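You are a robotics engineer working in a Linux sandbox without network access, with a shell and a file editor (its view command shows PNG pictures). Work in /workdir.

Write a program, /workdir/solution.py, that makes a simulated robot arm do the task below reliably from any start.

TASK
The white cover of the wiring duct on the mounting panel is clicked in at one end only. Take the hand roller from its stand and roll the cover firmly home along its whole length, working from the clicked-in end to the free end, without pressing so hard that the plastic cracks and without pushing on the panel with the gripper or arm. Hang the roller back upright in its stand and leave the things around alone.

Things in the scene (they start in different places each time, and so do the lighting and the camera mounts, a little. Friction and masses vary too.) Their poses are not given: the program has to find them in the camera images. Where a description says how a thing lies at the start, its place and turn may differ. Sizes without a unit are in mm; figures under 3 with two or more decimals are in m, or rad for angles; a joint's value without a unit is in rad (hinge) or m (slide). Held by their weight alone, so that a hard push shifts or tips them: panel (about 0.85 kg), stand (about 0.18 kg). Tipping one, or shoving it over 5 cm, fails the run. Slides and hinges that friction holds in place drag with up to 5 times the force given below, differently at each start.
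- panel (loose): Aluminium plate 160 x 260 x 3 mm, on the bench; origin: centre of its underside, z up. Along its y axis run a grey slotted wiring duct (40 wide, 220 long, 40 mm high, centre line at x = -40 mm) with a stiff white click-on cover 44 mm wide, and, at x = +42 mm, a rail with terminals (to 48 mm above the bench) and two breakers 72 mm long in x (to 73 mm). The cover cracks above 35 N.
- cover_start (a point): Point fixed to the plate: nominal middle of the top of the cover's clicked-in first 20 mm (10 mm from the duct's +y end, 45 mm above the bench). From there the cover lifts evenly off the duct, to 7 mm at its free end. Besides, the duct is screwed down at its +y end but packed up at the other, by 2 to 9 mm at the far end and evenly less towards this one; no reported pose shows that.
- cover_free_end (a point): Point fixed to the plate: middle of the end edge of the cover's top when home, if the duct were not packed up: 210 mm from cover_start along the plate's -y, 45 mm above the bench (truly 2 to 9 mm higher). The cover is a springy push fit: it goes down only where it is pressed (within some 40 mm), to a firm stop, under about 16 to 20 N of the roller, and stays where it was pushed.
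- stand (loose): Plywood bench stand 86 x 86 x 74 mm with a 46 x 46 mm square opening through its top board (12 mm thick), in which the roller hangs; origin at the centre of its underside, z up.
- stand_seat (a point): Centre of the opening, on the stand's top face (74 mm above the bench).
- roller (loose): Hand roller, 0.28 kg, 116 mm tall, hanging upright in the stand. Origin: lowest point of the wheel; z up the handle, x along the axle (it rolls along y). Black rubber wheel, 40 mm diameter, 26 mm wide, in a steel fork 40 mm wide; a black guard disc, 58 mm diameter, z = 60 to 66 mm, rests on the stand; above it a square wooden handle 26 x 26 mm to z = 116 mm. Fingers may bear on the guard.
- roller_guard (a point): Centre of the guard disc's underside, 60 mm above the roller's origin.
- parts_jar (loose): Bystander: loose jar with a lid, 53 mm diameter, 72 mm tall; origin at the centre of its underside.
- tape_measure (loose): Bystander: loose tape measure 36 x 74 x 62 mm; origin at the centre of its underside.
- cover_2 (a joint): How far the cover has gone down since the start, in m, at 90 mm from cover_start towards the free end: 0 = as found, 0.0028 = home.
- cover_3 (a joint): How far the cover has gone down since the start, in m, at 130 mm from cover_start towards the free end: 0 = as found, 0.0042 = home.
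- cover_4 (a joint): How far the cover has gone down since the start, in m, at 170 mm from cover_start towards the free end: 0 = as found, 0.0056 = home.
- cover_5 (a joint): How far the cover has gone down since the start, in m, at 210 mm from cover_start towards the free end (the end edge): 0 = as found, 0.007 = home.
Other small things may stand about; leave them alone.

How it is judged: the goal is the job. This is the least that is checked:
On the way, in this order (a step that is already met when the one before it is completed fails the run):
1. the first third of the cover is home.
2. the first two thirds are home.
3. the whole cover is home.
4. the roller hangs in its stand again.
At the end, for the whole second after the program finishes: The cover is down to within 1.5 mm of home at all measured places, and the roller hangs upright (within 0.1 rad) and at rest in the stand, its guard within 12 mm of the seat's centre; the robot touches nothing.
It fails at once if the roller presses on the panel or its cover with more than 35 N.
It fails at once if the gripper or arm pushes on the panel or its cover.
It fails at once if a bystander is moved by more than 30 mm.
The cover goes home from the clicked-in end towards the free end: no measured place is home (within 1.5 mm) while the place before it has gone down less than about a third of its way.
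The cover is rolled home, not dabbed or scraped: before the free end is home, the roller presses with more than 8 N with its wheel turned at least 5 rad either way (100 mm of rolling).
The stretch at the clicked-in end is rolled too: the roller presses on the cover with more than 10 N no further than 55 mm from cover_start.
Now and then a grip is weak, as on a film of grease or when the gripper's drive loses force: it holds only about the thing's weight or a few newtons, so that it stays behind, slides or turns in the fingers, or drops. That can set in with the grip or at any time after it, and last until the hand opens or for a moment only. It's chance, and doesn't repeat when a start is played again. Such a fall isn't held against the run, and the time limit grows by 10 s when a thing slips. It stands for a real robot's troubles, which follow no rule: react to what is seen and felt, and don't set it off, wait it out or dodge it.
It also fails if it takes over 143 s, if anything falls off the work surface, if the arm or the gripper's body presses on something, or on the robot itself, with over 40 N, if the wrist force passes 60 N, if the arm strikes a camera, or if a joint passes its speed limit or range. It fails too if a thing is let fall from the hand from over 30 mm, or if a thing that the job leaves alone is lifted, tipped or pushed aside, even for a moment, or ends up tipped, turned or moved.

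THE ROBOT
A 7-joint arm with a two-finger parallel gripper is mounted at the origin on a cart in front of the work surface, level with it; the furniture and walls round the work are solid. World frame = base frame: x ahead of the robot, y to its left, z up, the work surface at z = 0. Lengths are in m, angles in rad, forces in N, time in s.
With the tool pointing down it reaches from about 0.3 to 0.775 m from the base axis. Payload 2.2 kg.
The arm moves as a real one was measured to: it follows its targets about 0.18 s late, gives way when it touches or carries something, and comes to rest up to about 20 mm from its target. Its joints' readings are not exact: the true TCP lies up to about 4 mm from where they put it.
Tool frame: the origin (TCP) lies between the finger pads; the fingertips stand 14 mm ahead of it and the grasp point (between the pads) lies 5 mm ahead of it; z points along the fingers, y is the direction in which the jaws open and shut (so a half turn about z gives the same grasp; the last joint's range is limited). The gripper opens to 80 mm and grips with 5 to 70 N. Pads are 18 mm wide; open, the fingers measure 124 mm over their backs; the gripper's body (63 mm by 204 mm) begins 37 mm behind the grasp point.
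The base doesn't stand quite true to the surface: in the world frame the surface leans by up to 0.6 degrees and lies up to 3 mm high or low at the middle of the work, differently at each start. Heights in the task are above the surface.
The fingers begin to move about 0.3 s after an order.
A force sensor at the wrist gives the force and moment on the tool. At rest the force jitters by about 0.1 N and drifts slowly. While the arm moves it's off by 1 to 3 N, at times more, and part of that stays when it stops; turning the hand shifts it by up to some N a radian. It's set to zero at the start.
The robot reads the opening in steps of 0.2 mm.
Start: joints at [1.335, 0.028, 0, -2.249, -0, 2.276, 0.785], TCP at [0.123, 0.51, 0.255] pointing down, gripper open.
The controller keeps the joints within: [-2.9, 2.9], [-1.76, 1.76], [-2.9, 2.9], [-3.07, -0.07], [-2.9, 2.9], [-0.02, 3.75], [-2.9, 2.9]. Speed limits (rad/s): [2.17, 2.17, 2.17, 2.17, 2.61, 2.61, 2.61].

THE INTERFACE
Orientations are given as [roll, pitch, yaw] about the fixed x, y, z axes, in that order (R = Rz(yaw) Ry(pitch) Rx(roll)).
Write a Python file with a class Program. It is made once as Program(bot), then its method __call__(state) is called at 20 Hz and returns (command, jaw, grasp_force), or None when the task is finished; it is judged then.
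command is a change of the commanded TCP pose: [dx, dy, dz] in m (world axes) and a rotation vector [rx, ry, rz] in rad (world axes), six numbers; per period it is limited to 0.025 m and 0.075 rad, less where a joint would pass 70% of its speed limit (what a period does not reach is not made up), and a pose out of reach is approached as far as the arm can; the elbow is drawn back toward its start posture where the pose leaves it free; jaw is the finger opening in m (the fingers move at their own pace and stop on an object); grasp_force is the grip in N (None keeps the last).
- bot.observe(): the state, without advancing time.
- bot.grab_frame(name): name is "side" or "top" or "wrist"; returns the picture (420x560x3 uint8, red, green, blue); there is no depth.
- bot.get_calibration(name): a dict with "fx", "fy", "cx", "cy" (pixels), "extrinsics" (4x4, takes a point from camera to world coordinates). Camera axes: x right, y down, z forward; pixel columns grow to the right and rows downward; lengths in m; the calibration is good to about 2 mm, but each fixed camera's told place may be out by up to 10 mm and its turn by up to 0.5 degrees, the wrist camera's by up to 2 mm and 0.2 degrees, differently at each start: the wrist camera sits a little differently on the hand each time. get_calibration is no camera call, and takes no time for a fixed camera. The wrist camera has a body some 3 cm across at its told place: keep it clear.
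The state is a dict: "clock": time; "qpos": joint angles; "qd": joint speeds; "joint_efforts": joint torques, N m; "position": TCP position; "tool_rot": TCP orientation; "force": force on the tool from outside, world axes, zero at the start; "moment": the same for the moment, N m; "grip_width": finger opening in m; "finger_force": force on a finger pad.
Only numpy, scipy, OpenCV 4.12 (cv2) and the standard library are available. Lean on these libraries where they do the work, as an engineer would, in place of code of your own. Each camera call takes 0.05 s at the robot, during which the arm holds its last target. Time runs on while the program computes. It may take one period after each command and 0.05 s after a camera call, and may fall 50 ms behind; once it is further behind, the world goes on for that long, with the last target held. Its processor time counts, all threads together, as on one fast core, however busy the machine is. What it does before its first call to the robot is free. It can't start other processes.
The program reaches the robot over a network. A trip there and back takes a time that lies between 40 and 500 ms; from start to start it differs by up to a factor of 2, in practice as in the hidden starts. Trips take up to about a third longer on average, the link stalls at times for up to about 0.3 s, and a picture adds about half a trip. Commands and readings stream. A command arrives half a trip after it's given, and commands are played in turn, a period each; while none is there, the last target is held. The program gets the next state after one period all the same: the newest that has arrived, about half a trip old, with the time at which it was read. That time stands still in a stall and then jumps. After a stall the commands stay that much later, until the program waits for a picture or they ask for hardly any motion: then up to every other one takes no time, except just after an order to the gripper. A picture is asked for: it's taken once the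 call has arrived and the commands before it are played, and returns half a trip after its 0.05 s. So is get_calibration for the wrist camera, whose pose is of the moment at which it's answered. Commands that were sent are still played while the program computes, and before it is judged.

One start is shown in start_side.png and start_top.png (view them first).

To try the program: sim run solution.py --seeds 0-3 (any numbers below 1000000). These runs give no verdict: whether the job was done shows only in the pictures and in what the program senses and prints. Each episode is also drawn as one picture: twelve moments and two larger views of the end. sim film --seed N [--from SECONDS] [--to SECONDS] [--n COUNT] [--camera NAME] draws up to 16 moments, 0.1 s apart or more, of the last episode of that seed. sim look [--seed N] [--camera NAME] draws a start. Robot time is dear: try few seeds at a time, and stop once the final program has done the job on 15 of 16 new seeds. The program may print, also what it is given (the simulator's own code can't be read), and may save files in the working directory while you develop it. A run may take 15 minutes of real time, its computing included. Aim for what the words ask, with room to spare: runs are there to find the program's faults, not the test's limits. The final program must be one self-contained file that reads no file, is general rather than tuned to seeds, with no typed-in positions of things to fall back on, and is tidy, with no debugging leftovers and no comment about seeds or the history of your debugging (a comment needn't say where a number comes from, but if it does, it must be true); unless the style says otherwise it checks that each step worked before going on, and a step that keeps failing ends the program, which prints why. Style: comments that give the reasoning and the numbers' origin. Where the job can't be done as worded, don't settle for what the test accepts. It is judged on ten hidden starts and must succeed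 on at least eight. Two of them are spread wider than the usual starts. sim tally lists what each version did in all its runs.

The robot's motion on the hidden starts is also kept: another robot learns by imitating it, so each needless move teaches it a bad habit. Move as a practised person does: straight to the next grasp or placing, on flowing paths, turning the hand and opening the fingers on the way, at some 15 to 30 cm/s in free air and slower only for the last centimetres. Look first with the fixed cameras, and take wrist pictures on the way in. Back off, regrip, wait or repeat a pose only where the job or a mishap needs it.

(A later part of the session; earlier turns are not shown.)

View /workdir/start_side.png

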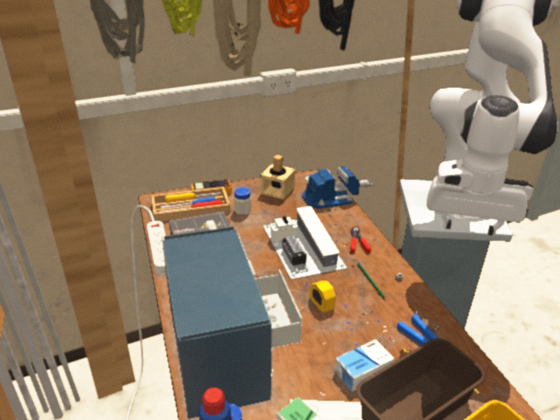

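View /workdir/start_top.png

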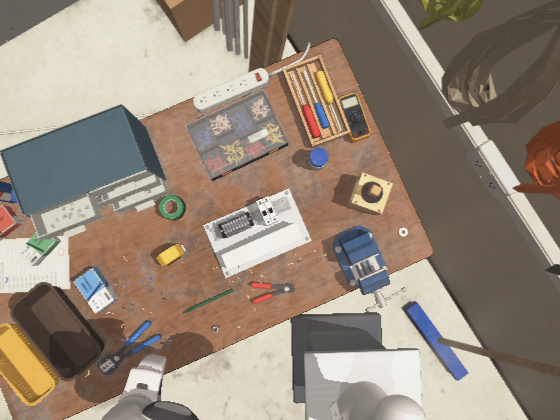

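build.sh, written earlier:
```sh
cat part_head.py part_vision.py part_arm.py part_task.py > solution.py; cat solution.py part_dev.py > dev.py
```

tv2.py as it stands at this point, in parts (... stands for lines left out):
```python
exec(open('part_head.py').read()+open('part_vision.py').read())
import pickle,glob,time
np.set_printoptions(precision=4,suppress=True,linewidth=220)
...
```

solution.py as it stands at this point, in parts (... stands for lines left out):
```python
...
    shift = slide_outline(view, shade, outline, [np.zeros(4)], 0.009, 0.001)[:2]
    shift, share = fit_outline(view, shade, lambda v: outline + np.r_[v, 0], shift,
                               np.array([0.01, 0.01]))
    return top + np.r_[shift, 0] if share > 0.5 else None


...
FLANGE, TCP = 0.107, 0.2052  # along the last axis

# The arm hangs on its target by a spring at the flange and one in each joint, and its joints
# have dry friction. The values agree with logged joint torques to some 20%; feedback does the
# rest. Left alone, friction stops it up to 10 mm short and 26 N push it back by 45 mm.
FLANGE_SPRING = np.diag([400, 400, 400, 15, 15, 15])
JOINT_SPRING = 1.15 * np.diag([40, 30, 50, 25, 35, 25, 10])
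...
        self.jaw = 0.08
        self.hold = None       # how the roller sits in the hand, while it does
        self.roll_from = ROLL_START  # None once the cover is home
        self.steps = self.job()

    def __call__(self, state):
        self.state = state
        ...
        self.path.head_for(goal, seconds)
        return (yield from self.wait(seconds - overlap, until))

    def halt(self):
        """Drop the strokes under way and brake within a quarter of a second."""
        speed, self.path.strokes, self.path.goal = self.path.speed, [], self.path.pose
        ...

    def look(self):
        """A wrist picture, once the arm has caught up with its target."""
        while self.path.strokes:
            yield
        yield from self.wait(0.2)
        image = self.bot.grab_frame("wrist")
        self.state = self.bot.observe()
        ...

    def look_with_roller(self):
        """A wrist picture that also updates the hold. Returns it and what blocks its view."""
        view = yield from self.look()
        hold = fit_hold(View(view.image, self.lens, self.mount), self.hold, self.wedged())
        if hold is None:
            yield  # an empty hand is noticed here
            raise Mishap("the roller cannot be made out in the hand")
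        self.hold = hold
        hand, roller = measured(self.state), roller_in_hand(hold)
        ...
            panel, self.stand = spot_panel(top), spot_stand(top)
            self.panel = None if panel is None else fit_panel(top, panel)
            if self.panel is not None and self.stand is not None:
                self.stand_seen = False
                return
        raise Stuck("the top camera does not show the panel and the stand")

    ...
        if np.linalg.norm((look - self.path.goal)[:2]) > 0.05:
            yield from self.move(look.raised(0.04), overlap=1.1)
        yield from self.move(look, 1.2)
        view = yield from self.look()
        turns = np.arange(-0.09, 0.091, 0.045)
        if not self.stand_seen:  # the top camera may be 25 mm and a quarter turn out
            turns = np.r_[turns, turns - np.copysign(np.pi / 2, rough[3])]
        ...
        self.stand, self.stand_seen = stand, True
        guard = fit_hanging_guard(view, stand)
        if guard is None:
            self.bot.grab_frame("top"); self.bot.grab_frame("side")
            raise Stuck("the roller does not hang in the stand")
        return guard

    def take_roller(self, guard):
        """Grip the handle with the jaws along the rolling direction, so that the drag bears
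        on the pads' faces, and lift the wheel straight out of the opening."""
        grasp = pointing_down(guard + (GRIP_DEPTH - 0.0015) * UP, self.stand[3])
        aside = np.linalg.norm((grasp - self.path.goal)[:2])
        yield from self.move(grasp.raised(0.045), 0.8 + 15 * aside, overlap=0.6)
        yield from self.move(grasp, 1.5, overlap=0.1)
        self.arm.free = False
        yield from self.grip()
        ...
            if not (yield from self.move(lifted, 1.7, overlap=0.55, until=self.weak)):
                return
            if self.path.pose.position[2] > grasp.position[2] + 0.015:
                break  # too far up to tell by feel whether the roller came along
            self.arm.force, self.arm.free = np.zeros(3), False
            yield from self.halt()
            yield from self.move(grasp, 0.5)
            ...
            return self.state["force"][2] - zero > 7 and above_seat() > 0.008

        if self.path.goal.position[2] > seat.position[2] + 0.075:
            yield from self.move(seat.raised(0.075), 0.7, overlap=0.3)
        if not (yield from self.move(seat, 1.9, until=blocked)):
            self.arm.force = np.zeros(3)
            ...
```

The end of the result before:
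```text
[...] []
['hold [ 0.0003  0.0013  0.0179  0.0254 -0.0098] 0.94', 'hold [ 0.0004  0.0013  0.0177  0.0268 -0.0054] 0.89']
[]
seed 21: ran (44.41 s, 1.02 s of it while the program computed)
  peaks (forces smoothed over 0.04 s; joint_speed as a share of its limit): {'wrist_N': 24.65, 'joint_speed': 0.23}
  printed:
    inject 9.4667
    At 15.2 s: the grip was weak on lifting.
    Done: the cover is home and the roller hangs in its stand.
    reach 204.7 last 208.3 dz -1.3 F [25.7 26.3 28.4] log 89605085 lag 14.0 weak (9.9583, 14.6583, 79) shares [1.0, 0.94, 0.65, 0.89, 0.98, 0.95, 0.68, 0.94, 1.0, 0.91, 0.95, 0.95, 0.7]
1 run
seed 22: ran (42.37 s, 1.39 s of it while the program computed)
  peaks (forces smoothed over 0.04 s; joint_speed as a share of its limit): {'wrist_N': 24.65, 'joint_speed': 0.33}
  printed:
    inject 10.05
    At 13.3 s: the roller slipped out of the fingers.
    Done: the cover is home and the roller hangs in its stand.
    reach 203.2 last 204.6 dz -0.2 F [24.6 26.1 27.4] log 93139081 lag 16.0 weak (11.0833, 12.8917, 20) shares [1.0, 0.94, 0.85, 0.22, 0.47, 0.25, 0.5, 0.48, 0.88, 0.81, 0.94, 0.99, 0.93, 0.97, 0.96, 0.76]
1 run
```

```bash
cd /workdir; python3 - <<'E'
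s=open('part_task.py').read()
s=s.replace('''            self.bot.grab_frame("top"); self.bot.grab_frame("side")
''','')
s=s.replace('"the roller does not hang in the stand"','"the roller is neither in the hand nor in the stand; it must have fallen"')
s=s.replace('''        view = yield from self.look()
        hold = fit_hold''','''        view = yield from self.look()
        yield  # lets __call__ notice a hand that has come empty meanwhile
        hold = fit_hold''').replace('''            yield  # an empty hand is noticed here
''','')
s=s.replace('''        aside = np.linalg.norm((grasp - self.path.goal)[:2])
        yield from self.move(grasp.raised(0.045), 0.8 + 15 * aside, overlap=0.6)
''','''        yield from self.move(grasp.raised(0.045), overlap=0.55)
''')
s=s.replace("seat.raised(0.075), 0.7, overlap=0.3)","seat.raised(0.075), overlap=0.3)")
s=s.replace('''                break  # too far up to tell by feel whether the roller came along
''','''                # Too far up to open the fingers. Unless the grip comes back, hang up and retake.
                yield from self.finish_strokes()
                if not self.weak():
                    return
                break
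''')
s=s.replace('''        while self.path.strokes:
            yield
        yield from self.wait(0.2)''','''        yield from self.finish_strokes()
        yield from self.wait(0.2)''')
s=s.replace('''    def halt(self):''','''    def finish_strokes(self):
        while self.path.strokes:
            yield

    def halt(self):''')
s=s.replace('''        grasp = pointing_down(guard + (GRIP''','''        # Aimed 1.5 mm deep, so that the palm does come down on the handle; the arm gives way.
        grasp = pointing_down(guard + (GRIP''')
s=s.replace("                self.stand_seen = False\n","").replace('''        self.steps = self.job()
''','''        self.lens = self.mount = None  # the wrist camera: calibration, pose in the tool frame
        self.panel = self.stand = None  # poses: x, y, z, yaw
        self.stand_seen = False  # by the wrist camera
        self.steps = self.job()
''')
open('part_task.py','w').write(s)
s=open('part_vision.py').read()
s=s.replace("return top + np.r_[shift, 0] if share > 0.5 else None","return top + np.r_[shift, 0] if share > 0.35 else None  # logged: 0.6 or more; empty 0.1")
open('part_vision.py','w').write(s)
s=open('part_arm.py').read()
s=s.replace('''The values agree with logged joint torques to some 20%; feedback does the
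# rest. Left alone, friction stops it up to 10 mm short and 26 N push it back by 45 mm.''','''The values were checked against, or fitted to, logged joint torques;
# feedback does the rest. Left alone, friction stops the arm up to 10 mm short, and the push on
# the cover bends it back by some 40 mm.''')
open('part_arm.py','w').write(s)
s=open('part_head.py').read()
s='''"""Roll the cover of a wiring duct home with a hand roller, and hang the roller back.

1. The top camera finds the panel and the stand, to within some 25 mm.
2. A wrist picture on the way in fixes the stand, the roller and its axle. The hand grips the
   handle with its end against the palm.
3. A wrist picture over the panel fixes the cover, and shows how the roller sits in the hand.
4. The wheel is pressed on at the clicked-in end and rolled to the end edge under force control.
   The heights at which it ran tell whether the cover is home.
5. A wrist picture over the stand guides the wheel into the opening; a last one checks it hangs.

Poses come from fitting the things' known outlines to the edges in the pictures. A weak grip is
felt by the pads' force and renewed where the roller is supported. A roller that has fallen
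anywhere but into its stand is not picked up: the program then says so and ends.
"""
'''+s
open('part_head.py','w').write(s)
E
sh build.sh; cat -n solution.py | sed -n 1,470p
```

```bash
cd /workdir; cat -n solution.py | sed -n '400,$p' | tail -n +60; awk 'length>100{print FILENAME": "FNR" "length}' solution.py
```

```text
     1	"""Roll the cover of a wiring duct home with a hand roller, and hang the roller back.
     2	
     3	1. The top camera finds the panel and the stand, to within some 25 mm.
     4	2. A wrist picture on the way in fixes the stand, the roller and its axle. The hand grips the
     5	   handle with its end against the palm.
     6	3. A wrist picture over the panel fixes the cover, and shows how the roller sits in the hand.
     7	4. The wheel is pressed on at the clicked-in end and rolled to the end edge under force control.
     8	   The heights at which it ran tell whether the cover is home.
     9	5. A wrist picture over the stand guides the wheel into the opening; a last one checks it hangs.
    10	
    11	Poses come from fitting the things' known outlines to the edges in the pictures. A weak grip is
    12	felt by the pads' force and renewed where the roller is supported. A roller that has fallen
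    13	anywhere but into its stand is not picked up: the program then says so and ends.
    14	"""
    15	import collections
    16	import itertools
    17	
    18	import cv2
    19	import numpy as np
    20	from scipy.linalg import null_space
    21	from scipy.optimize import least_squares
    22	from scipy.spatial.transform import Rotation
    23	from scipy.stats import siegelslopes
    24	
    25	PERIOD = 0.05
    26	UP = np.array([0.0, 0.0, 1.0])
    27	
    28	# Sizes from the task's description, in m.
    29	PLATE = (0.080, 0.130)          # half sizes
    30	STAND_HALF, STAND_TOP = 0.043, 0.074
    31	GUARD_RADIUS, GUARD_THICKNESS, HANDLE_LENGTH = 0.029, 0.006, 0.050
    32	GUARD_TOP = 0.066               # above the wheel's lowest point
    33	
    34	# The map on which things are first sought covers what the arm reaches ahead of itself.
    35	MAP_STEP = 0.004
    36	MAP_X, MAP_Y = np.arange(0.2, 0.82, MAP_STEP), np.arange(-0.45, 0.65, MAP_STEP)
    37	
    38	# ---------------------------------------------------------------- vision
    39	
    40	class View:
    41	    """A picture and the pose (4x4, camera to world) of the camera that took it."""
    42	
    43	    def __init__(self, image, calibration, pose):
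    44	        self.image = image.astype(np.float32)
    45	        self.focal = np.array([calibration["fx"], calibration["fy"]])
    46	        self.centre = np.array([calibration["cx"], calibration["cy"]])
    47	        self.pose = pose
    48	        # Edges are sought in log brightness, where a step keeps its size in shadow.
    49	        self.log = np.log(cv2.GaussianBlur(self.image, (0, 0), 0.8) + 10)
    50	
    51	    def project(self, points):
    52	        local = (points - self.pose[:3, 3]) @ self.pose[:3, :3]
    53	        return local[..., :2] / local[..., 2:] * self.focal + self.centre
    54	
    55	    def plan(self, z):
    56	        """The picture as a map of the arm's reach at height z (rows: y, columns: x)."""
    57	        x, y = np.meshgrid(MAP_X, MAP_Y)
    58	        return sample(self.image, self.project(np.dstack([x, y, np.full_like(x, z)])))
    59	
    60	    def covered(self, points, solids):
    61	        """Which points lie, in the picture, within the outline of one of the solids."""
    62	        mask = np.zeros(self.image.shape[:2], np.uint8)
    63	        for corners in solids:
    64	            outline = cv2.convexHull(np.round(self.project(corners)).astype(np.int32))
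    65	            cv2.fillConvexPoly(mask, outline, 255)
    66	        return sample(mask, self.project(points)[None])[0] > 0
    67	
    68	
    69	def sample(image, pixels):
    70	    return cv2.remap(image, pixels.astype(np.float32), None, cv2.INTER_LINEAR)
    71	
    72	
    73	def place(pose, points):
    74	    """Points of a thing that stands at pose = (x, y, z, yaw), in the world."""
    75	    return Rotation.from_euler("z", pose[3]).apply(points) + pose[:3]
    76	
    77	
    78	def box(x, y, z):
    79	    return np.array(list(itertools.product(x, y, z)))
    80	
    81	
    82	# An outline is an array [edge element, (point, point 1 mm further on), xyz]. Seen from above,
    83	# the brighter side is on the left when going from the first point to the second.
    84	
    85	def rectangle(half_x, half_y, z, count):
    86	    corners = np.array([[1, -1, 0], [1, 1, 0], [-1, 1, 0], [-1, -1, 0]]) * [half_x, half_y, 0]
    87	    sides = []
    88	    for a, b in zip(corners, np.roll(corners, -1, axis=0)):
    89	        points = a + np.linspace(0.04, 0.96, count)[:, None] * (b - a) + [0, 0, z]
    90	        sides.append(np.stack([points, points + 0.001 * (b - a) / np.linalg.norm(b - a)], 1))
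    91	    return np.concatenate(sides)
    92	
    93	
    94	def dark_disc(x, y, z, radius, count):
    95	    angle = np.linspace(0, 2 * np.pi, count, endpoint=False)
    96	    cos, sin, zero = np.cos(angle), np.sin(angle), np.zeros(count)
    97	    points = np.c_[cos, sin, zero] * radius + [x, y, z]
    98	    return np.stack([points, points + 0.001 * np.c_[sin, -cos, zero]], 1)
    99	
   100	
   101	def placed(pose, outline):
   102	    return place(pose, outline.reshape(-1, 3)).reshape(outline.shape)
   103	
   104	
   105	def pixels_and_normals(view, outline):
   106	    """Where the outline lies in the picture, and the way across it from dark to bright."""
   107	    a, b = view.project(outline[:, 0]), view.project(outline[:, 1])
   108	    normal = (b - a)[:, ::-1] * [1, -1]
   109	    return a, normal / np.linalg.norm(normal, axis=1, keepdims=True)
   110	
   111	
   112	def slide_outline(view, shade, outline, guesses, reach, step):
   113	    """Of the guessed poses, each shifted by up to reach, the one whose outline fits best."""
   114	    smooth = cv2.GaussianBlur(shade, (0, 0), 1.5)
   115	    slope = np.dstack(np.gradient(smooth)[::-1])
   116	    line = np.arange(-reach, reach + step / 2, step)
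   117	    shifts = box(line, line, [0.0])
   118	    found = []
   119	    for pose in guesses:
   120	        edges = placed(pose, outline)
   121	        normal = pixels_and_normals(view, edges)[1]
   122	        across = (sample(slope, view.project(edges[:, 0] + shifts[:, None])) * normal).sum(2)
   123	        score = np.tanh(across / 0.05).mean(1)  # saturates: many edges count, not few strong ones
   124	        found.append((score.max(), pose + np.r_[shifts[score.argmax()], 0]))
   125	    return max(found, key=lambda item: item[0])[1]
   126	
   127	
   128	def fit_outline(view, shade, outline_at, guess, spread, widths=(6, 4, 3)):
   129	    """Parameters that lay outline_at(parameters) on the picture's edges.
   130	
   131	    spread says how far each may be from its guess. Also returns the share of the outline in
   132	    the picture that has an edge within 1.3 pixels, by which callers judge the fit.
   133	    """
   134	    value = np.array(guess, float)
   135	    for width in widths:
   136	        pixels, normal = pixels_and_normals(view, outline_at(value))
   137	        inside = np.all((pixels > width + 1) & (pixels < np.array(shade.shape[::-1]) - width - 2), 1)
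   138	        offsets = np.arange(-width, width + 0.1, 0.25)
   139	        line = pixels[:, None] + offsets[:, None] * normal[:, None]
   140	        rise = sample(shade, line + normal[:, None]) - sample(shade, line - normal[:, None])
   141	        good = inside & (rise.max(1) > 0.08)
   142	        edge = line[np.arange(len(line)), rise.argmax(1)]
   143	
   144	        def misses(v):
   145	            return ((view.project(outline_at(v)[:, 0]) - edge) * normal).sum(1)[good]
   146	
   147	        value = least_squares(lambda v: np.r_[misses(v), (v - guess) / spread], value,
   148	                              loss="cauchy", f_scale=0.7, x_scale=spread).x
   149	    return value, np.sum(np.abs(misses(value)) < 1.3) / max(inside.sum(), len(inside) / 3)
   150	
   151	
   152	def map_mean(layer, region):
   153	    return cv2.filter2D(layer, -1, (region / region.sum()).astype(np.float32))
   154	
   155	
   156	def best_on_map(score_at, half_size, yaws):
   157	    """Pose with the best score; score_at(x, y) maps it, given a window in the thing's frame."""
   158	    line = np.arange(-round(half_size / MAP_STEP), round(half_size / MAP_STEP) + 1) * MAP_STEP
   159	    u, v = np.meshgrid(line, line)
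   160	    found = []
   161	    for yaw in yaws:
   162	        score = score_at(u * np.cos(yaw) + v * np.sin(yaw), v * np.cos(yaw) - u * np.sin(yaw))
   163	        row, column = np.unravel_index(score.argmax(), score.shape)
   164	        found.append((score.max(), np.array([MAP_X[column], MAP_Y[row], 0, yaw])))
   165	    return max(found, key=lambda item: item[0])
   166	
   167	
   168	def spot_panel(top):
   169	    """The panel from above: a white rectangle, with the dark terminals on its +x, +y side."""
   170	    white = np.clip((top.plan(0.01).min(2) - 120) / 50, 0, 1)
   171	
   172	    def score(x, y):
   173	        beyond = np.maximum(abs(x) - PLATE[0], abs(y) - PLATE[1])
   174	        terminals = (abs(x - 0.042) < 0.02) & (abs(y - 0.045) < 0.045)
   175	        plate, rim = (beyond < 0) & ~terminals, (beyond > 0) & (beyond < 0.016)
   176	        kernel = plate / plate.sum() - rim / rim.sum() - 0.3 * terminals / terminals.sum()
   177	        return cv2.filter2D(white, -1, kernel.astype(np.float32))
   178	
   179	    quality, pose = best_on_map(score, 0.18, np.radians(np.arange(-180, 180, 6)))
   180	    return pose if quality > 0.35 else None
   181	
   182	
   183	def spot_stand(top):
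   184	    """The stand from above: a yellowish square that is lighter all round than its middle ring
   185	    (the guard, or the opening) and than the bench. Its yaw is known to a quarter turn only."""
   186	    plan = np.log(top.plan(STAND_TOP) + 10)
   187	    light, yellow = plan[..., 1], np.clip((plan[..., 1] - plan[..., 2]) / 0.2, 0, 1)
   188	
   189	    def score(x, y):
   190	        beyond, radius = np.maximum(abs(x), abs(y)) - STAND_HALF, np.hypot(x, y)
   191	        board = (beyond < -0.002) & (radius > 0.031)
   192	        dimmest = np.min([map_mean(light, board & (x * a > 0) & (y * b > 0))
   193	                          for a in (-1, 1) for b in (-1, 1)], axis=0)
   194	        ring = map_mean(light, (radius > 0.018) & (radius < 0.027))
   195	        bench = map_mean(light, (beyond > 0.002) & (beyond < 0.014))
   196	        return np.minimum(dimmest - ring, dimmest - bench) * map_mean(yellow, board)
   197	
   198	    quality, pose = best_on_map(score, 0.08, np.radians(np.arange(-45, 45, 6)))
   199	    return pose if quality > 0.15 else None
   200	
   201	
   202	def fit_panel(view, guess, solids=()):
   203	    """The panel's pose from the plate's rim, where neither its parts nor the solids hide it."""
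   204	    parts = [box((-0.066, -0.014), (-0.114, 0.114), (0.003, 0.064)),  # duct and cover
   205	             box((0.002, 0.082), (-0.075, -0.020), (0.003, 0.076))]   # breakers
   206	    outline = rectangle(*PLATE, 0.003, 40)
   207	    solids = [place(guess, part) for part in parts] + list(solids)
   208	    outline = outline[~view.covered(place(guess, outline[:, 0]), solids)]
   209	    shade = view.log[..., 2] - 0.5 * view.log[..., 0]  # the plate is bluer than the bench
   210	    guesses = [guess + [0, 0, 0, turn] for turn in np.arange(-0.06, 0.061, 0.02)]
   211	    pose = slide_outline(view, shade, outline, guesses, 0.024, 0.002)
   212	    pose, share = fit_outline(view, shade, lambda v: placed(v, outline), pose,
   213	                              np.array([0.02, 0.02, 0.003, 0.1]))
   214	    return pose if share > 0.45 else None
   215	
   216	
   217	def stand_outline():
   218	    """The top board's rim and its four screws. These are 76 mm apart across the side walls and
   219	    66 mm along them (measured in wrist pictures), which tells x, the roller's axle, from y."""
   220	    screws = [dark_disc(x, y, STAND_TOP, 0.003, 12) for x in (-0.038, 0.038) for y in (-0.033, 0.033)]
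   221	    return np.concatenate([rectangle(STAND_HALF, STAND_HALF, STAND_TOP, 18)] + screws)
   222	
   223	
   224	def fit_stand(view, guess, reach, turns, solids=()):
   225	    """The stand's pose from a wrist picture; turns are the changes of yaw to try."""
   226	    outline = stand_outline()
   227	    outline = outline[~view.covered(place(guess, outline[:, 0]), solids)]
   228	    shade = view.log[..., 1]
   229	    pose = slide_outline(view, shade, outline, [guess + [0, 0, 0, t] for t in turns], reach, 0.0015)
   230	    pose, share = fit_outline(view, shade, lambda v: placed(v, outline), pose,
   231	                              np.array([0.01, 0.01, 0.006, 0.05]))
   232	    return pose if share > 0.45 else None
   233	
   234	
   235	def guard_outline(view, top, turn):
   236	    """The guard's silhouette: its upper rim, but its lower rim on the side facing the camera.
   237	    top is the centre of its upper face and turn the roller's rotation."""
   238	    outline = dark_disc(0, 0, 0, GUARD_RADIUS - 0.0003, 72)
   239	    eye = turn.inv().apply(view.pose[:3, 3] - top)
   240	    outline[outline[:, 0, :2] @ eye[:2] > GUARD_RADIUS ** 2, :, 2] = -GUARD_THICKNESS
   241	    return turn.apply(outline.reshape(-1, 3)).reshape(outline.shape) + top
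   242	
   243	
   244	def fit_hanging_guard(view, stand):
   245	    """Centre of the guard's top if the roller hangs in the stand, or None."""
   246	    height = STAND_TOP + GUARD_THICKNESS
   247	    top = stand[:3] + height * UP
   248	    handle = box((-0.016, 0.016), (-0.016, 0.016), (height, height + HANDLE_LENGTH))
   249	    outline = guard_outline(view, top, Rotation.identity())
   250	    outline = outline[~view.covered(outline[:, 0], [place(stand, handle)])]
   251	    shade = view.log[..., 1]
   252	    shift = slide_outline(view, shade, outline, [np.zeros(4)], 0.009, 0.001)[:2]
   253	    shift, share = fit_outline(view, shade, lambda v: outline + np.r_[v, 0], shift,
   254	                               np.array([0.01, 0.01]))
   255	    return top + np.r_[shift, 0] if share > 0.35 else None  # logged: 0.6 or more; empty 0.1
   256	
   257	
   258	def roller_in_hand(hold):
   259	    """The roller's pose in the tool frame. hold = (x, y, z) of the guard's top, its swing about
   260	    the jaws' axis, and its lean towards one finger."""
   261	    turn = Rotation.from_euler("xy", [np.pi + hold[4], hold[3]])
   262	    return Pose(hold[:3] - turn.apply(GUARD_TOP * UP), turn)
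   263	
   264	
   265	def held_outline(view, hold):
   266	    """What the wrist camera sees of a held roller: the guard, the near rim of the wheel and
   267	    the foot of the light handle on the dark guard. Wheel and handle have rounded edges, so
   268	    their visible rims (measured in pictures) lie a little inside the stated sizes."""
   269	    roller = roller_in_hand(hold)
   270	    wheel = dark_disc(0, 0, 0, 0.0197, 48)[..., [2, 0, 1]] + [0.0123, 0, 0.020]
   271	    foot = np.array([[[0.013, y, 0.003], [0.013, y + 0.001, 0.003]]
   272	                     for y in np.linspace(-0.007, 0.007, 12)]) + GUARD_TOP * UP
   273	    parts = np.concatenate([wheel, foot])
   274	    parts = roller.turn.apply(parts.reshape(-1, 3)).reshape(parts.shape) + roller.position
   275	    return np.concatenate([guard_outline(view, hold[:3], roller.turn), parts])
   276	
   277	
   278	def fit_hold(view, expected, wedged):
   279	    """How the roller sits in the hand (see roller_in_hand), from a view in the tool frame.
   280	    It can lean towards a finger only if it has wedged the jaws apart."""
   281	    fingers = box((-0.011, 0.011), (-0.045, 0.045), (-0.015, 0.015))
   282	    beside_fork = abs(np.sin(np.linspace(0, 2 * np.pi, 48, endpoint=False) + np.pi / 2)) > 0.4
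   283	    shade = view.log[..., 0]
   284	    slope = np.dstack(np.gradient(cv2.GaussianBlur(shade, (0, 0), 2))[::-1])
   285	
   286	    def visible(hold):
   287	        guard, wheel, foot = np.split(held_outline(view, hold)[:, 0], [72, 120])
   288	        return np.r_[~view.covered(guard, [wheel, fingers]) & (guard[:, 0] > hold[0]),
   289	                     ~view.covered(wheel, [guard]) & beside_fork, np.ones(len(foot), bool)]
   290	
   291	    def score(hold):
   292	        pixels, normal = pixels_and_normals(view, held_outline(view, hold)[visible(hold)])
   293	        return np.tanh((sample(slope, pixels[None])[0] * normal).sum(1) / 0.05).mean()
   294	
   295	    def refine(start):
   296	        seen = visible(start)
   297	        spread = np.array([0.004, 0.003, 0.006, 0.06, 0.1 if wedged else 0.003])
   298	        return fit_outline(view, shade, lambda v: held_outline(view, v)[seen], start, spread, (9, 5, 3))
   299	
   300	    hold, share = refine(np.r_[expected[:4], expected[4] * wedged])
   301	    if share < 0.7:  # it has moved: try it slid along the fingers and turned about the pads
   302	        if wedged:
   303	            grid = [0], (0.012, 0.018, 0.024), np.arange(-0.2, 0.21, 0.1), np.arange(-0.6, 0.61, 0.05)
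   304	        else:
   305	            grid = (-0.003, 0, 0.003), np.arange(0.013, 0.054, 0.004), np.arange(-0.3, 0.31, 0.06), [0]
   306	        tried = [np.array([x + out * np.sin(swing), -out * np.sin(lean),
   307	                           0.005 + out * np.cos(swing) * np.cos(lean), swing, lean])
   308	                 for x, out, swing, lean in itertools.product(*grid)]
   309	        fits = [(hold, share)] + [refine(start) for start in sorted(tried, key=score)[-4:]]
   310	        hold, share = max(fits, key=lambda fit: fit[1])
   311	    return hold if share > 0.55 else None
   312	
   313	
   314	# ---------------------------------------------------------------- arm
   315	
   316	# Link table (a, d, alpha) of a Franka arm; it reproduces the reported TCP within 0.3 mm.
   317	LINKS = [(0, 0.333, 0), (0, 0, -np.pi / 2), (0, 0.316, np.pi / 2), (0.0825, 0, np.pi / 2),
   318	         (-0.0825, 0.384, -np.pi / 2), (0, 0, np.pi / 2), (0.088, 0, np.pi / 2)]
   319	FLANGE, TCP = 0.107, 0.2052  # along the last axis
   320	
   321	# The arm hangs on its target by a spring at the flange and one in each joint, and its joints
   322	# have dry friction. The values were checked against, or fitted to, logged joint torques;
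   323	# feedback does the rest. Left alone, friction stops the arm up to 10 mm short, and the push on
   324	# the cover bends it back by some 40 mm.
   325	FLANGE_SPRING = np.diag([400, 400, 400, 15, 15, 15])
   326	JOINT_SPRING = 1.15 * np.diag([40, 30, 50, 25, 35, 25, 10])
   327	JOINT_FRICTION = np.array([1.25, 1.15, 0.72, 1.15, 0.82, 0.58, 0.49])
   328	TRIM_LIMIT = np.array([0.02, 0.02, 0.02, 0.07, 0.07, 0.07])
   329	ELBOW_RETURN = 0.33  # 1/s: logged rate at which the controller draws joint 3 back to zero
   330	
   331	
   332	def jacobians(q, *reaches):
   333	    """Jacobians of the points that lie the given distances along the last joint's axis."""
   334	    frame, axes, origins = np.eye(4), [], []
   335	    for (a, d, alpha), angle in zip(LINKS, q):
   336	        ca, sa, c, s = np.cos(alpha), np.sin(alpha), np.cos(angle), np.sin(angle)
   337	        frame = frame @ [[c, -s, 0, a], [s * ca, c * ca, -sa, -d * sa],
   338	                         [s * sa, c * sa, ca, d * ca], [0, 0, 0, 1]]
   339	        axes.append(frame[:3, 2])
   340	        origins.append(frame[:3, 3])
   341	    return [np.vstack([np.cross(axes, origins[-1] + reach * axes[-1] - origins).T, np.transpose(axes)])
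   342	            for reach in reaches]
   343	
   344	
   345	class Pose(collections.namedtuple("Pose", "position turn")):
   346	    """A TCP pose. The difference of two is six numbers in world axes, like a command."""
   347	
   348	    def __add__(self, step):
   349	        return Pose(self.position + step[:3], Rotation.from_rotvec(step[3:]) * self.turn)
   350	
   351	    def __sub__(self, other):
   352	        return np.r_[self.position - other.position, (self.turn * other.turn.inv()).as_rotvec()]
   353	
   354	    def raised(self, height):
   355	        return Pose(self.position + height * UP, self.turn)
   356	
   357	    def matrix(self):
   358	        return np.vstack([np.c_[self.turn.as_matrix(), self.position], [0, 0, 0, 1]])
   359	
   360	
   361	def pointing_down(position, yaw):
   362	    return Pose(np.array(position, float), Rotation.from_euler("xyz", [np.pi, 0, yaw]))
   363	
   364	
   365	def measured(state):
   366	    return Pose(np.array(state["position"]), Rotation.from_euler("xyz", state["tool_rot"]))
   367	
   368	
   369	def ease(u):
   370	    """Minimum-jerk progress, 0 to 1."""
   371	    u = np.clip(u, 0, 1)
   372	    return u ** 3 * (10 - 15 * u + 6 * u * u)
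   373	
   374	
   375	class Arm:
   376	    """Turns the wanted TCP pose and push into commands for the soft, sticky, late arm."""
   377	
   378	    def __init__(self, state):
   379	        self.aimed = self.commanded = measured(state)
   380	        self.trail = collections.deque([self.aimed] * 24, maxlen=24)
   381	        self.lags = collections.deque([15], maxlen=15)  # periods from a wish to its reading
   382	        self.trim = np.zeros(6)      # integral feedback
   383	        self.sliding = np.zeros(7)   # -1 to 1: the way in which each joint last moved
   384	        self.force = np.zeros(3)     # N that the hand is to exert, acting at the wheel
   385	        self.free = True             # False while touching: giving way is then no error
   386	
   387	    def command(self, state, wanted):
   388	        self.trail.append(wanted)
   389	        if self.free:
   390	            self.correct(measured(state))
   391	        # The joints as they will be when this command is played, not as last read.
   392	        q = state["qpos"] + np.linalg.pinv(jacobians(state["qpos"], TCP)[0]) @ (wanted - measured(state))
   393	        tcp, flange, wheel = jacobians(q, TCP, FLANGE, TCP + 0.085)
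   394	
   395	        # Friction is offset in the direction in which each joint is about to move, but not
   396	        # in full: too much would make the arm hunt.
   397	        aimed = wanted + self.trim
   398	        elbow = null_space(tcp)[:, 0]
   399	        motion = np.linalg.pinv(tcp) @ (aimed - self.aimed)
   400	        motion -= elbow * elbow[2] / max(elbow[2] ** 2, 0.1) * (
   401	            motion[2] + ELBOW_RETURN * PERIOD * state["qpos"][2])
   402	        change = motion / 0.0015
   403	        if not self.free:
   404	            # Joints 2, 4 and 6 set the push. When they hardly turn, the surface decides which
   405	            # way they slide, and a wrong guess would double the error in the force.
   406	            share = motion[1::2] / max(np.linalg.norm(motion), 3e-4)
   407	            change[1::2] = 0.3 * (np.clip(share / 0.04, -1, 1) - self.sliding[1::2])
   408	        self.sliding = np.clip(self.sliding + np.clip(change, -0.4, 0.4), -1, 1)
   409	        self.aimed = aimed
   410	
   411	        torque = 0.93 * JOINT_FRICTION * self.sliding + self.force @ wheel[:3]
   412	        stiffness = flange.T @ FLANGE_SPRING @ flange + JOINT_SPRING
   413	        step = (aimed + tcp @ np.linalg.solve(stiffness, torque)) - self.commanded
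   414	        # Stay within the limits per period, so that the sum of the steps is the target.
   415	        step /= max(1, np.linalg.norm(step[:3]) / 0.024, np.linalg.norm(step[3:]) / 0.07)
   416	        self.commanded += step
   417	        return step
   418	
   419	    def correct(self, actual):
   420	        """A reading shows what was wanted some 0.4 to 1.2 s ago, so only its distance from that
   421	        whole stretch of the path is an error. At speed, where the arm cuts corners, that error
   422	        means little, but the nearest point of the stretch then tells the delay."""
   423	        errors = np.array([pose - actual for pose in list(self.trail)[:-8]])
   424	        weights = [1, 1, 1, 0.2, 0.2, 0.2]  # a turn counts by what it does 0.2 m away
   425	        nearest = np.linalg.norm(errors * weights, axis=1).argmin()
   426	        if nearest > 0 and np.linalg.norm((errors[nearest] - errors[nearest - 1])[:3]) > 0.08 * PERIOD:
   427	            self.lags.append(len(self.trail) - 1 - nearest)
   428	        travel = np.linalg.norm((errors[0] - errors[-1]) * weights)
   429	        gain = 0.85 / (1 + (travel / 0.1) ** 4)  # 1/s: about what the delay allows
   430	        self.trim += gain * PERIOD * np.clip(errors[nearest], -TRIM_LIMIT / 3, TRIM_LIMIT / 3)
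   431	        self.trim = np.clip(self.trim, -TRIM_LIMIT, TRIM_LIMIT)
   432	
   433	
   434	class Path:
   435	    """The wanted TCP pose: a sum of minimum-jerk strokes, which round the corner where one
   436	    starts before the last has ended."""
   437	
   438	    def __init__(self, pose):
   439	        self.goal = self.pose = pose
   440	        self.speed = np.zeros(6)  # per period
   441	        self.strokes = []         # (step, periods done, periods in all)
   442	
   443	    def head_for(self, goal, seconds):
   444	        self.strokes.append((goal - self.goal, 0, round(seconds / PERIOD)))
   445	        self.goal = goal
   446	
   447	    def advance(self):
   448	        self.strokes = [(step, done + 1, total) for step, done, total in self.strokes if done < total]
   449	        pose = self.goal
   450	        for step, done, total in reversed(self.strokes):
   451	            pose += step * (ease(done / total) - 1)
   452	        self.speed, self.pose = pose - self.pose, pose
   453	        return pose
   454	
   455	
   456	# ---------------------------------------------------------------- the job
   457	
   458	WEIGHT = 0.28 * 9.81
   459	GRIP_FORCE = 60
   460	JAW_OPEN = 0.056       # 15 mm to spare on each side of the handle
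   461	# The guard's top, ahead of the TCP, with the handle's end against the palm (32 mm behind the
   462	# TCP). Gripped so, the push does not rest on friction, and the palm also holds it upright.
   463	GRIP_DEPTH = HANDLE_LENGTH - 0.032
   464	# Heights of the wheel: when carried (the vise on the way measures 0.10), and over the stand.
   465	CARRY_HEIGHT, HOVER_HEIGHT = 0.125, 0.105
   466	HANGING_HEIGHT = STAND_TOP + GUARD_THICKNESS - GUARD_TOP
   467	
   468	# The cover's top in the panel's frame: cover_start, and the free end with mean packing.
   469	COVER_START = np.array([-0.040, 0.100, 0.045])
   470	COVER_END = np.array([-0.040, -0.110, 0.0505])
```

```text
   459	GRIP_FORCE = 60
   460	JAW_OPEN = 0.056       # 15 mm to spare on each side of the handle
   461	# The guard's top, ahead of the TCP, with the handle's end against the palm (32 mm behind the
   462	# TCP). Gripped so, the push does not rest on friction, and the palm also holds it upright.
   463	GRIP_DEPTH = HANDLE_LENGTH - 0.032
   464	# Heights of the wheel: when carried (the vise on the way measures 0.10), and over the stand.
   465	CARRY_HEIGHT, HOVER_HEIGHT = 0.125, 0.105
   466	HANGING_HEIGHT = STAND_TOP + GUARD_THICKNESS - GUARD_TOP
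   467	
   468	# The cover's top in the panel's frame: cover_start, and the free end with mean packing.
   469	COVER_START = np.array([-0.040, 0.100, 0.045])
   470	COVER_END = np.array([-0.040, -0.110, 0.0505])
   471	COVER_LENGTH = 0.210
   472	# Distances from cover_start. By the arm's readings the wheel stands on the end edge some 5 mm
   473	# short of the nominal 210 mm (logged, where it begins to sink).
   474	ROLL_START, ROLL_END = 0.005, 0.2045
   475	PRESS = 26.5           # N: between the 20 N that seat the cover and the 35 N that crack it
   476	DRAG = 4.0             # N: logged rolling drag is 2.5 to 6.5 N
   477	GIVE = 0.000055        # m/N: logged yielding of the wheel and the cover
   478	MAX_MISHAPS = 6
   479	
   480	
   481	class Mishap(Exception):
   482	    """A step did not work; the job goes on from whatever state things are in."""
   483	
   484	
   485	class Stuck(Exception):
   486	    """There is no way on."""
   487	
   488	
   489	class Program:
   490	    """The steps are generators that yield once per control period."""
   491	
   492	    def __init__(self, bot):
   493	        self.bot = bot
   494	        self.state = bot.observe()
   495	        self.arm = Arm(self.state)
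   496	        self.path = Path(measured(self.state))
   497	        self.jaw = 0.08
   498	        self.hold = None       # how the roller sits in the hand, while it does
   499	        self.roll_from = ROLL_START  # None once the cover is home
   500	        self.lens = self.mount = None  # the wrist camera: calibration, pose in the tool frame
   501	        self.panel = self.stand = None  # poses: x, y, z, yaw
   502	        self.stand_seen = False  # by the wrist camera
   503	        self.steps = self.job()
   504	
   505	    def __call__(self, state):
   506	        self.state = state
   507	        try:
   508	            if self.hold is not None and state["grip_width"] < 0.018:
   509	                self.hold = None
   510	                self.steps.throw(Mishap("the roller slipped out of the fingers"))
   511	            else:
   512	                next(self.steps)
   513	        except StopIteration:
   514	            return None
   515	        except Stuck as reason:
   516	            print("Giving up:", reason)
   517	            return None
   518	        return self.arm.command(self.state, self.path.advance()), self.jaw, GRIP_FORCE
   519	
   520	    def job(self):
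   521	        self.survey()
   522	        mishap = None
   523	        for _ in range(MAX_MISHAPS + 1):
   524	            try:
   525	                if mishap:
   526	                    yield from self.back_off()
   527	                if self.hold is None:
   528	                    guard = yield from self.find_roller()
   529	                    if self.roll_from is not None:
   530	                        yield from self.take_roller(guard)
   531	                if self.roll_from is not None:
   532	                    yield from self.roll_cover()
   533	                if self.hold is not None:
   534	                    yield from self.hang_roller()
   535	                    yield from self.find_roller()
   536	                print("Done: the cover is home and the roller hangs in its stand.")
   537	                return
   538	            except Mishap as error:
   539	                mishap = error
   540	                print(f"At {self.state['clock']:.1f} s: {mishap}.")
   541	        yield from self.back_off()
   542	        raise Stuck(f"too many mishaps, the last: {mishap}")
   543	
   544	    # -- moving and sensing
   545	
   546	    def wait(self, seconds, until=None):
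   547	        """Let the path run on; returns whether the condition ended the wait."""
   548	        for _ in range(round(seconds / PERIOD)):
   549	            yield
   550	            if until and until():
   551	                return True
   552	        return False
   553	
   554	    def move(self, goal, seconds=None, overlap=0.0, until=None):
   555	        """One stroke, of which the last overlap seconds run on under the next. Unless timed,
   556	        it peaks at about 0.3 m/s and 1 rad/s."""
   557	        if seconds is None:
   558	            step = goal - self.path.goal
   559	            seconds = 0.6 + max(np.linalg.norm(step[:3]) / 0.21, np.linalg.norm(step[3:]) / 0.7)
   560	        self.path.head_for(goal, seconds)
   561	        return (yield from self.wait(seconds - overlap, until))
   562	
   563	    def finish_strokes(self):
   564	        while self.path.strokes:
   565	            yield
   566	
   567	    def halt(self):
   568	        """Drop the strokes under way and brake within a quarter of a second."""
   569	        speed, self.path.strokes, self.path.goal = self.path.speed, [], self.path.pose
   570	        for share in (0.8, 0.6, 0.4, 0.2, 0.0):
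   571	            self.path.goal += share * speed
   572	            yield
   573	
   574	    def back_off(self):
   575	        """Stop, take any push off and rise clear of everything on the bench."""
   576	        self.arm.force = WEIGHT * UP * (self.hold is not None)
   577	        yield from self.halt()
   578	        below = 0.06 if self.hold is None else GUARD_TOP + self.hold[2]  # clears a handle, too
   579	        rise = self.stand[2] + CARRY_HEIGHT + below - self.path.goal.position[2]
   580	        if rise > 0.01:
   581	            yield from self.move(self.path.goal.raised(rise), overlap=0.2)
   582	        self.arm.free = True
   583	
   584	    def weak(self):
   585	        return self.state["finger_force"] < 0.92 * GRIP_FORCE  # a sound grip reads over 58 N
   586	
   587	    def wedged(self):
   588	        return self.state["grip_width"] > 0.0265  # a square grip reads 25.6 to 25.9 mm
   589	
   590	    def grip(self):
   591	        self.jaw = 0.0
   592	        yield from self.wait(2.5, lambda: self.state["finger_force"] > 2 and self.state["grip_width"] < 0.032)
   593	        yield from self.wait(0.5, lambda: not self.weak())
   594	
   595	    def regrip(self):
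   596	        """Renew a weak grip while the roller is supported. The fingers open only so far that
   597	        they still fence it in."""
   598	        print(f"At {self.state['clock']:.1f} s: weak grip, gripping again.")
   599	        self.jaw = 0.040
   600	        yield from self.wait(2.0, lambda: self.state["grip_width"] > 0.036)
   601	        yield from self.grip()
   602	
   603	    def look(self):
   604	        """A wrist picture, once the arm has caught up with its target."""
   605	        yield from self.finish_strokes()
   606	        yield from self.wait(0.2)
   607	        image = self.bot.grab_frame("wrist")
   608	        self.state = self.bot.observe()
   609	        self.arm.trail.extend([self.path.pose] * self.arm.trail.maxlen)
   610	        return View(image, self.lens, measured(self.state).matrix() @ self.mount)
   611	
   612	    def look_with_roller(self):
   613	        """A wrist picture that also updates the hold. Returns it and what blocks its view."""
   614	        view = yield from self.look()
   615	        yield  # lets __call__ notice a hand that has come empty meanwhile
   616	        hold = fit_hold(View(view.image, self.lens, self.mount), self.hold, self.wedged())
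   617	        if hold is None:
   618	            raise Mishap("the roller cannot be made out in the hand")
   619	        self.hold = hold
   620	        hand, roller = measured(self.state), roller_in_hand(hold)
   621	        solids = [roller.turn.apply(box((-r, r), (-r, r), z)) + roller.position
   622	                  for r, z in ((0.023, (0.0, 0.06)), (0.031, (0.058, 0.116)))]
   623	        solids.append(box((-0.012, 0.012), (-0.06, 0.06), (-0.02, 0.016)))  # fingers
   624	        return view, [hand.turn.apply(solid) + hand.position for solid in solids]
   625	
   626	    def wheel_at(self, position, yaw):
   627	        """The TCP pose that stands the held roller upright with its lowest point there."""
   628	        roller = roller_in_hand(self.hold)
   629	        turn = Rotation.from_euler("z", yaw) * roller.turn.inv()
   630	        return Pose(position - turn.apply(roller.position), turn)
   631	
   632	    def wheel(self):
   633	        hand = measured(self.state)
   634	        return hand.position + hand.turn.apply(roller_in_hand(self.hold).position)
   635	
   636	    # -- the steps
   637	
   638	    def survey(self):
   639	        """Before moving: the wrist camera's seat on the hand, the panel and the stand."""
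   640	        self.lens = self.bot.get_calibration("wrist")
   641	        self.state = self.bot.observe()
   642	        self.mount = np.linalg.inv(measured(self.state).matrix()) @ self.lens["extrinsics"]
   643	        lens = self.bot.get_calibration("top")
   644	        for _ in range(3):
   645	            top = View(self.bot.grab_frame("top"), lens, lens["extrinsics"])
   646	            panel, self.stand = spot_panel(top), spot_stand(top)
   647	            self.panel = None if panel is None else fit_panel(top, panel)
   648	            if self.panel is not None and self.stand is not None:
   649	                return
   650	        raise Stuck("the top camera does not show the panel and the stand")
   651	
   652	    def find_roller(self):
   653	        """Look at the stand from just above the handle; returns the hanging guard's centre."""
   654	        self.jaw = JAW_OPEN
   655	        rough = self.stand
   656	        look = pointing_down(place(rough, [-0.005, 0, 0.18]), rough[3])
   657	        if np.linalg.norm((look - self.path.goal)[:2]) > 0.05:
   658	            yield from self.move(look.raised(0.04), overlap=1.1)
   659	        yield from self.move(look, 1.2)
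   660	        view = yield from self.look()
   661	        turns = np.arange(-0.09, 0.091, 0.045)
   662	        if not self.stand_seen:  # the top camera may be 25 mm and a quarter turn out
   663	            turns = np.r_[turns, turns - np.copysign(np.pi / 2, rough[3])]
   664	        stand = fit_stand(view, rough, 0.035, turns)
   665	        if stand is None:
   666	            raise Mishap("the wrist camera does not show the stand")
   667	        if not self.stand_seen:  # most of the top camera's error is the same for the panel
   668	            self.panel[:3] = np.r_[self.panel[:2] + stand[:2] - rough[:2], stand[2]]
   669	        self.stand, self.stand_seen = stand, True
   670	        guard = fit_hanging_guard(view, stand)
   671	        if guard is None:
   672	            raise Stuck("the roller is neither in the hand nor in the stand; it must have fallen")
   673	        return guard
   674	
   675	    def take_roller(self, guard):
   676	        """Grip the handle with the jaws along the rolling direction, so that the drag bears
   677	        on the pads' faces, and lift the wheel straight out of the opening."""
   678	        # Aimed 1.5 mm deep, so that the palm does come down on the handle; the arm gives way.
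   679	        grasp = pointing_down(guard + (GRIP_DEPTH - 0.0015) * UP, self.stand[3])
   680	        yield from self.move(grasp.raised(0.045), overlap=0.55)
   681	        yield from self.move(grasp, 1.5, overlap=0.1)
   682	        self.arm.free = False
   683	        yield from self.grip()
   684	        if self.wedged() or self.state["grip_width"] < 0.023:
   685	            self.jaw = JAW_OPEN
   686	            yield from self.wait(0.6)
   687	            raise Mishap("the fingers did not close squarely on the handle")
   688	        self.hold = np.array([0, 0, GRIP_DEPTH, 0, 0])
   689	        lifted = grasp.raised(CARRY_HEIGHT - HANGING_HEIGHT)
   690	        for _ in range(3):
   691	            self.arm.force, self.arm.free = WEIGHT * UP, True
   692	            if not (yield from self.move(lifted, 1.7, overlap=0.55, until=self.weak)):
   693	                return
   694	            if self.path.pose.position[2] > grasp.position[2] + 0.015:
   695	                # Too far up to open the fingers. Unless the grip comes back, hang up and retake.
   696	                yield from self.finish_strokes()
   697	                if not self.weak():
   698	                    return
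   699	                break
   700	            self.arm.force, self.arm.free = np.zeros(3), False
   701	            yield from self.halt()
   702	            yield from self.move(grasp, 0.5)
   703	            yield from self.regrip()
   704	        yield from self.hang_roller()
   705	        raise Mishap("the grip was weak on lifting")
   706	
   707	    def roll_cover(self):
   708	        # The way to the clicked-in end leads over the free end, where the pose matters most.
   709	        look = self.wheel_at(place(self.panel, [-0.015, -0.035, CARRY_HEIGHT]), self.panel[3])
   710	        yield from self.move(look)
   711	        view, solids = yield from self.look_with_roller()
   712	        # Pressing on a roller that has slid far, a weak grip would let the palm hammer on it.
   713	        if self.hold[2] > GRIP_DEPTH + 0.012 or abs(self.hold[3]) > 0.12 or self.wedged():
   714	            yield from self.hang_roller()
   715	            raise Mishap("the roller had shifted in the fingers")
   716	        seen = fit_panel(view, self.panel, solids)
   717	        if seen is None:
   718	            raise Mishap("the wrist camera does not show the panel")
   719	        # The hand's true yaw is some 0.03 rad off its reading. The wheel is lined up by the
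   720	        # wrist camera, which shares that error; the way to roll is the top camera's.
   721	        hand = measured(self.state).position
   722	        panel = np.r_[place(np.r_[hand, self.panel[3] - seen[3]], seen[:3] - hand), self.panel[3]]
   723	        start = place(panel, COVER_START)
   724	        along = (place(panel, COVER_END) - start) / COVER_LENGTH
   725	
   726	        def at(distance):
   727	            return self.wheel_at(start + distance * along, seen[3])
   728	
   729	        yield from self.move(at(self.roll_from).raised(0.035), 1.3, overlap=0.8)
   730	        yield from self.move(at(self.roll_from), 1.4, overlap=0.2)
   731	        self.roll_from = unseated_from((yield from self.roll(at, start, along)))
   732	        if self.roll_from is not None:
   733	            raise Mishap(f"the cover is not home beyond {self.roll_from * 1000:.0f} mm")
   734	
   735	    def roll(self, at, start, along):
   736	        """Press, roll to the end edge and lift off. Returns the tracks, one for each grip: rows
   737	        of the wheel's distance, its height over the expected line and the force on it."""
   738	        zero = self.state["force"][2]  # the sensor's offset and the roller's weight
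   739	        tracks = [[]]
   740	
   741	        def feel():
   742	            offset = self.wheel() - start
   743	            distance = offset[:2] @ along[:2]
   744	            force = self.state["force"][2] - zero
   745	            height = offset[2] - distance * along[2] + GIVE * force
   746	            if force > 5:
   747	                tracks[-1].append((distance, height, force))
   748	            return distance, height, force
   749	
   750	        def bear(push, seconds):
   751	            before = WEIGHT - self.arm.force[2]
   752	            for u in np.linspace(0, 1, round(seconds / PERIOD) + 1)[1:]:
   753	                self.arm.force = (WEIGHT - before - (push - before) * ease(u)) * UP
   754	                yield
   755	                feel()
   756	
   757	        self.arm.free = False
   758	        push = PRESS - 1  # errs low; the feedback makes it up
   759	        yield from bear(push, 1.0)
   760	        lag = int(np.median(self.arm.lags))
   761	        asked, speed = [self.roll_from] * lag, 0.0
   762	        while True:
   763	            distance, height, force = feel()
   764	            # Readings are late, so the wheel is further on by what was asked for since.
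   765	            ahead = distance + asked[-1] - asked[-lag]
   766	            if self.weak() and len(tracks) < 4:
   767	                # Lifting off would leave the roller behind, so grip again here. Eased back off
   768	                # the drag, it stands between palm and cover while the fingers open.
   769	                self.path.head_for(at(min(max(ahead - 0.012, distance), ROLL_END - 0.015)), 0.4)
   770	                yield from bear(16, 0.5)
   771	                yield from self.wait(0.4)
   772	                if self.weak():
   773	                    yield from self.regrip()
   774	                    self.hold[2] = GRIP_DEPTH
   775	                tracks.append([])
   776	                asked, speed = [feel()[0]] * lag, 0.0
   777	                self.path.head_for(at(asked[-1]), 0.5)
   778	                yield from bear(push, 0.5)
   779	                if self.wedged():
   780	                    raise Mishap("the roller has tipped between the fingers")
   781	                continue
   782	            if ahead > ROLL_END - 0.010:
   783	                break
   784	            if len(asked) > 2 * lag:  # the readings have caught up with the push
   785	                if height < -0.012 or asked[-lag] - distance > 0.035:
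   786	                    raise Mishap("the wheel is not running on the cover")
   787	                push = min(push + 0.8 * PERIOD * (PRESS - force), PRESS + 5)
   788	            speed = min(speed + 0.07 * PERIOD, np.clip(1.8 * (ROLL_END - 0.012 - ahead), 0.008, 0.055))
   789	            asked.append(asked[-1] + speed * PERIOD)
   790	            self.path.goal = at(asked[-1])
   791	            self.arm.force = (WEIGHT - push) * UP + DRAG * ease((len(asked) - lag) / 10) * along
   792	            yield
   793	        # Over the last millimetres the drag falls away, and the arm, a spring wound up against
   794	        # it, would carry the wheel off the edge long before a reading could stop it. So the
   795	        # end is approached slowly, which makes the delay matter little, and is then taken
   796	        # blind: a short stroke, after which push and spring are let off at once.
   797	        for step in np.linspace(0, 0.012, 6)[1:]:
   798	            self.path.goal = at(asked[-1] + step)
   799	            yield
   800	            feel()
   801	        self.path.goal = at(ROLL_END - 0.006)
   802	        yield from bear(0, 0.1)
   803	        self.path.head_for(self.path.goal.raised(CARRY_HEIGHT - COVER_END[2]), 1.1)
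   804	        for _ in range(max(lag, 14)):  # the stroke's readings are still coming in
   805	            yield
   806	            feel()
   807	        self.arm.free = True
   808	        return [np.array(track).reshape(-1, 3) for track in tracks]
   809	
   810	    def hang_roller(self):
   811	        """Lower the wheel through the opening (3 mm to spare all round) and let go."""
   812	        hover = self.wheel_at(place(self.stand, [0, 0, HOVER_HEIGHT]), self.stand[3])
   813	        if np.linalg.norm((hover - self.path.goal)[:2]) > 0.05:
   814	            yield from self.move(hover.raised(CARRY_HEIGHT - HOVER_HEIGHT), overlap=0.6)
   815	            yield from self.move(hover, 0.7)
   816	        view, solids = yield from self.look_with_roller()
   817	        stand = fit_stand(view, self.stand, 0.015, np.arange(-0.08, 0.081, 0.04), solids)
   818	        if stand is None:
   819	            raise Mishap("the wrist camera does not show the stand")
   820	        self.stand = stand
   821	        seat = self.wheel_at(place(stand, [0, 0, HANGING_HEIGHT]), stand[3])
   822	        zero = self.state["force"][2]
   823	
   824	        def above_seat():
   825	            return self.state["position"][2] - seat.position[2]
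   826	
   827	        def blocked():
   828	            return self.state["force"][2] - zero > 7 and above_seat() > 0.008
   829	
   830	        if self.path.goal.position[2] > seat.position[2] + 0.075:
   831	            yield from self.move(seat.raised(0.075), overlap=0.3)
   832	        if not (yield from self.move(seat, 1.9, until=blocked)):
   833	            self.arm.force = np.zeros(3)
   834	            self.arm.free = False
   835	            yield from self.wait(1.5, lambda: blocked() or above_seat() < 0.003)
   836	        if above_seat() > 0.008:
   837	            raise Mishap("the roller caught on the stand")
   838	        self.jaw, self.hold = JAW_OPEN, None
   839	        yield from self.wait(0.45)  # the fingers start 0.3 s late
   840	        self.arm.free = True
   841	
   842	
   843	def unseated_from(tracks):
   844	    """Where to roll again from, or None if the tracks show the whole cover to be home.
   845	
   846	    On a cover at its stop the wheel runs along a straight line (logged: within 0.4 mm); it
   847	    rides up over any stretch that stays proud. The free end is within 1 mm of home once the
   848	    wheel has pressed 7 mm short of the edge.
   849	    """
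   850	    reached = 0.0
   851	    for track in tracks:
   852	        track = track[track[:, 2] > 16]
   853	        reached = track[:, 0].max(initial=reached)
   854	        # One reading to each 2 mm, lest the slow ends outweigh the rest.
   855	        distance, height, _ = track[np.unique(np.round(track[:, 0] / 0.002), return_index=True)[1]].T
   856	        if len(distance) > 8:
   857	            slope, offset = siegelslopes(height, distance)
   858	            proud = height > offset + slope * distance + 0.001
   859	            if proud.any():
   860	                return max(distance[proud].min() - 0.04, ROLL_START)
   861	    return None if reached > ROLL_END - 0.007 else max(reached - 0.04, ROLL_START)
solution.py: 137 101
solution.py: 220 102
solution.py: 298 104
solution.py: 303 102
solution.py: 305 103
solution.py: 341 103
solution.py: 392 105
solution.py: 426 103
solution.py: 448 102
solution.py: 592 110
solution.py: 788 103
solution.py: 855 101
```

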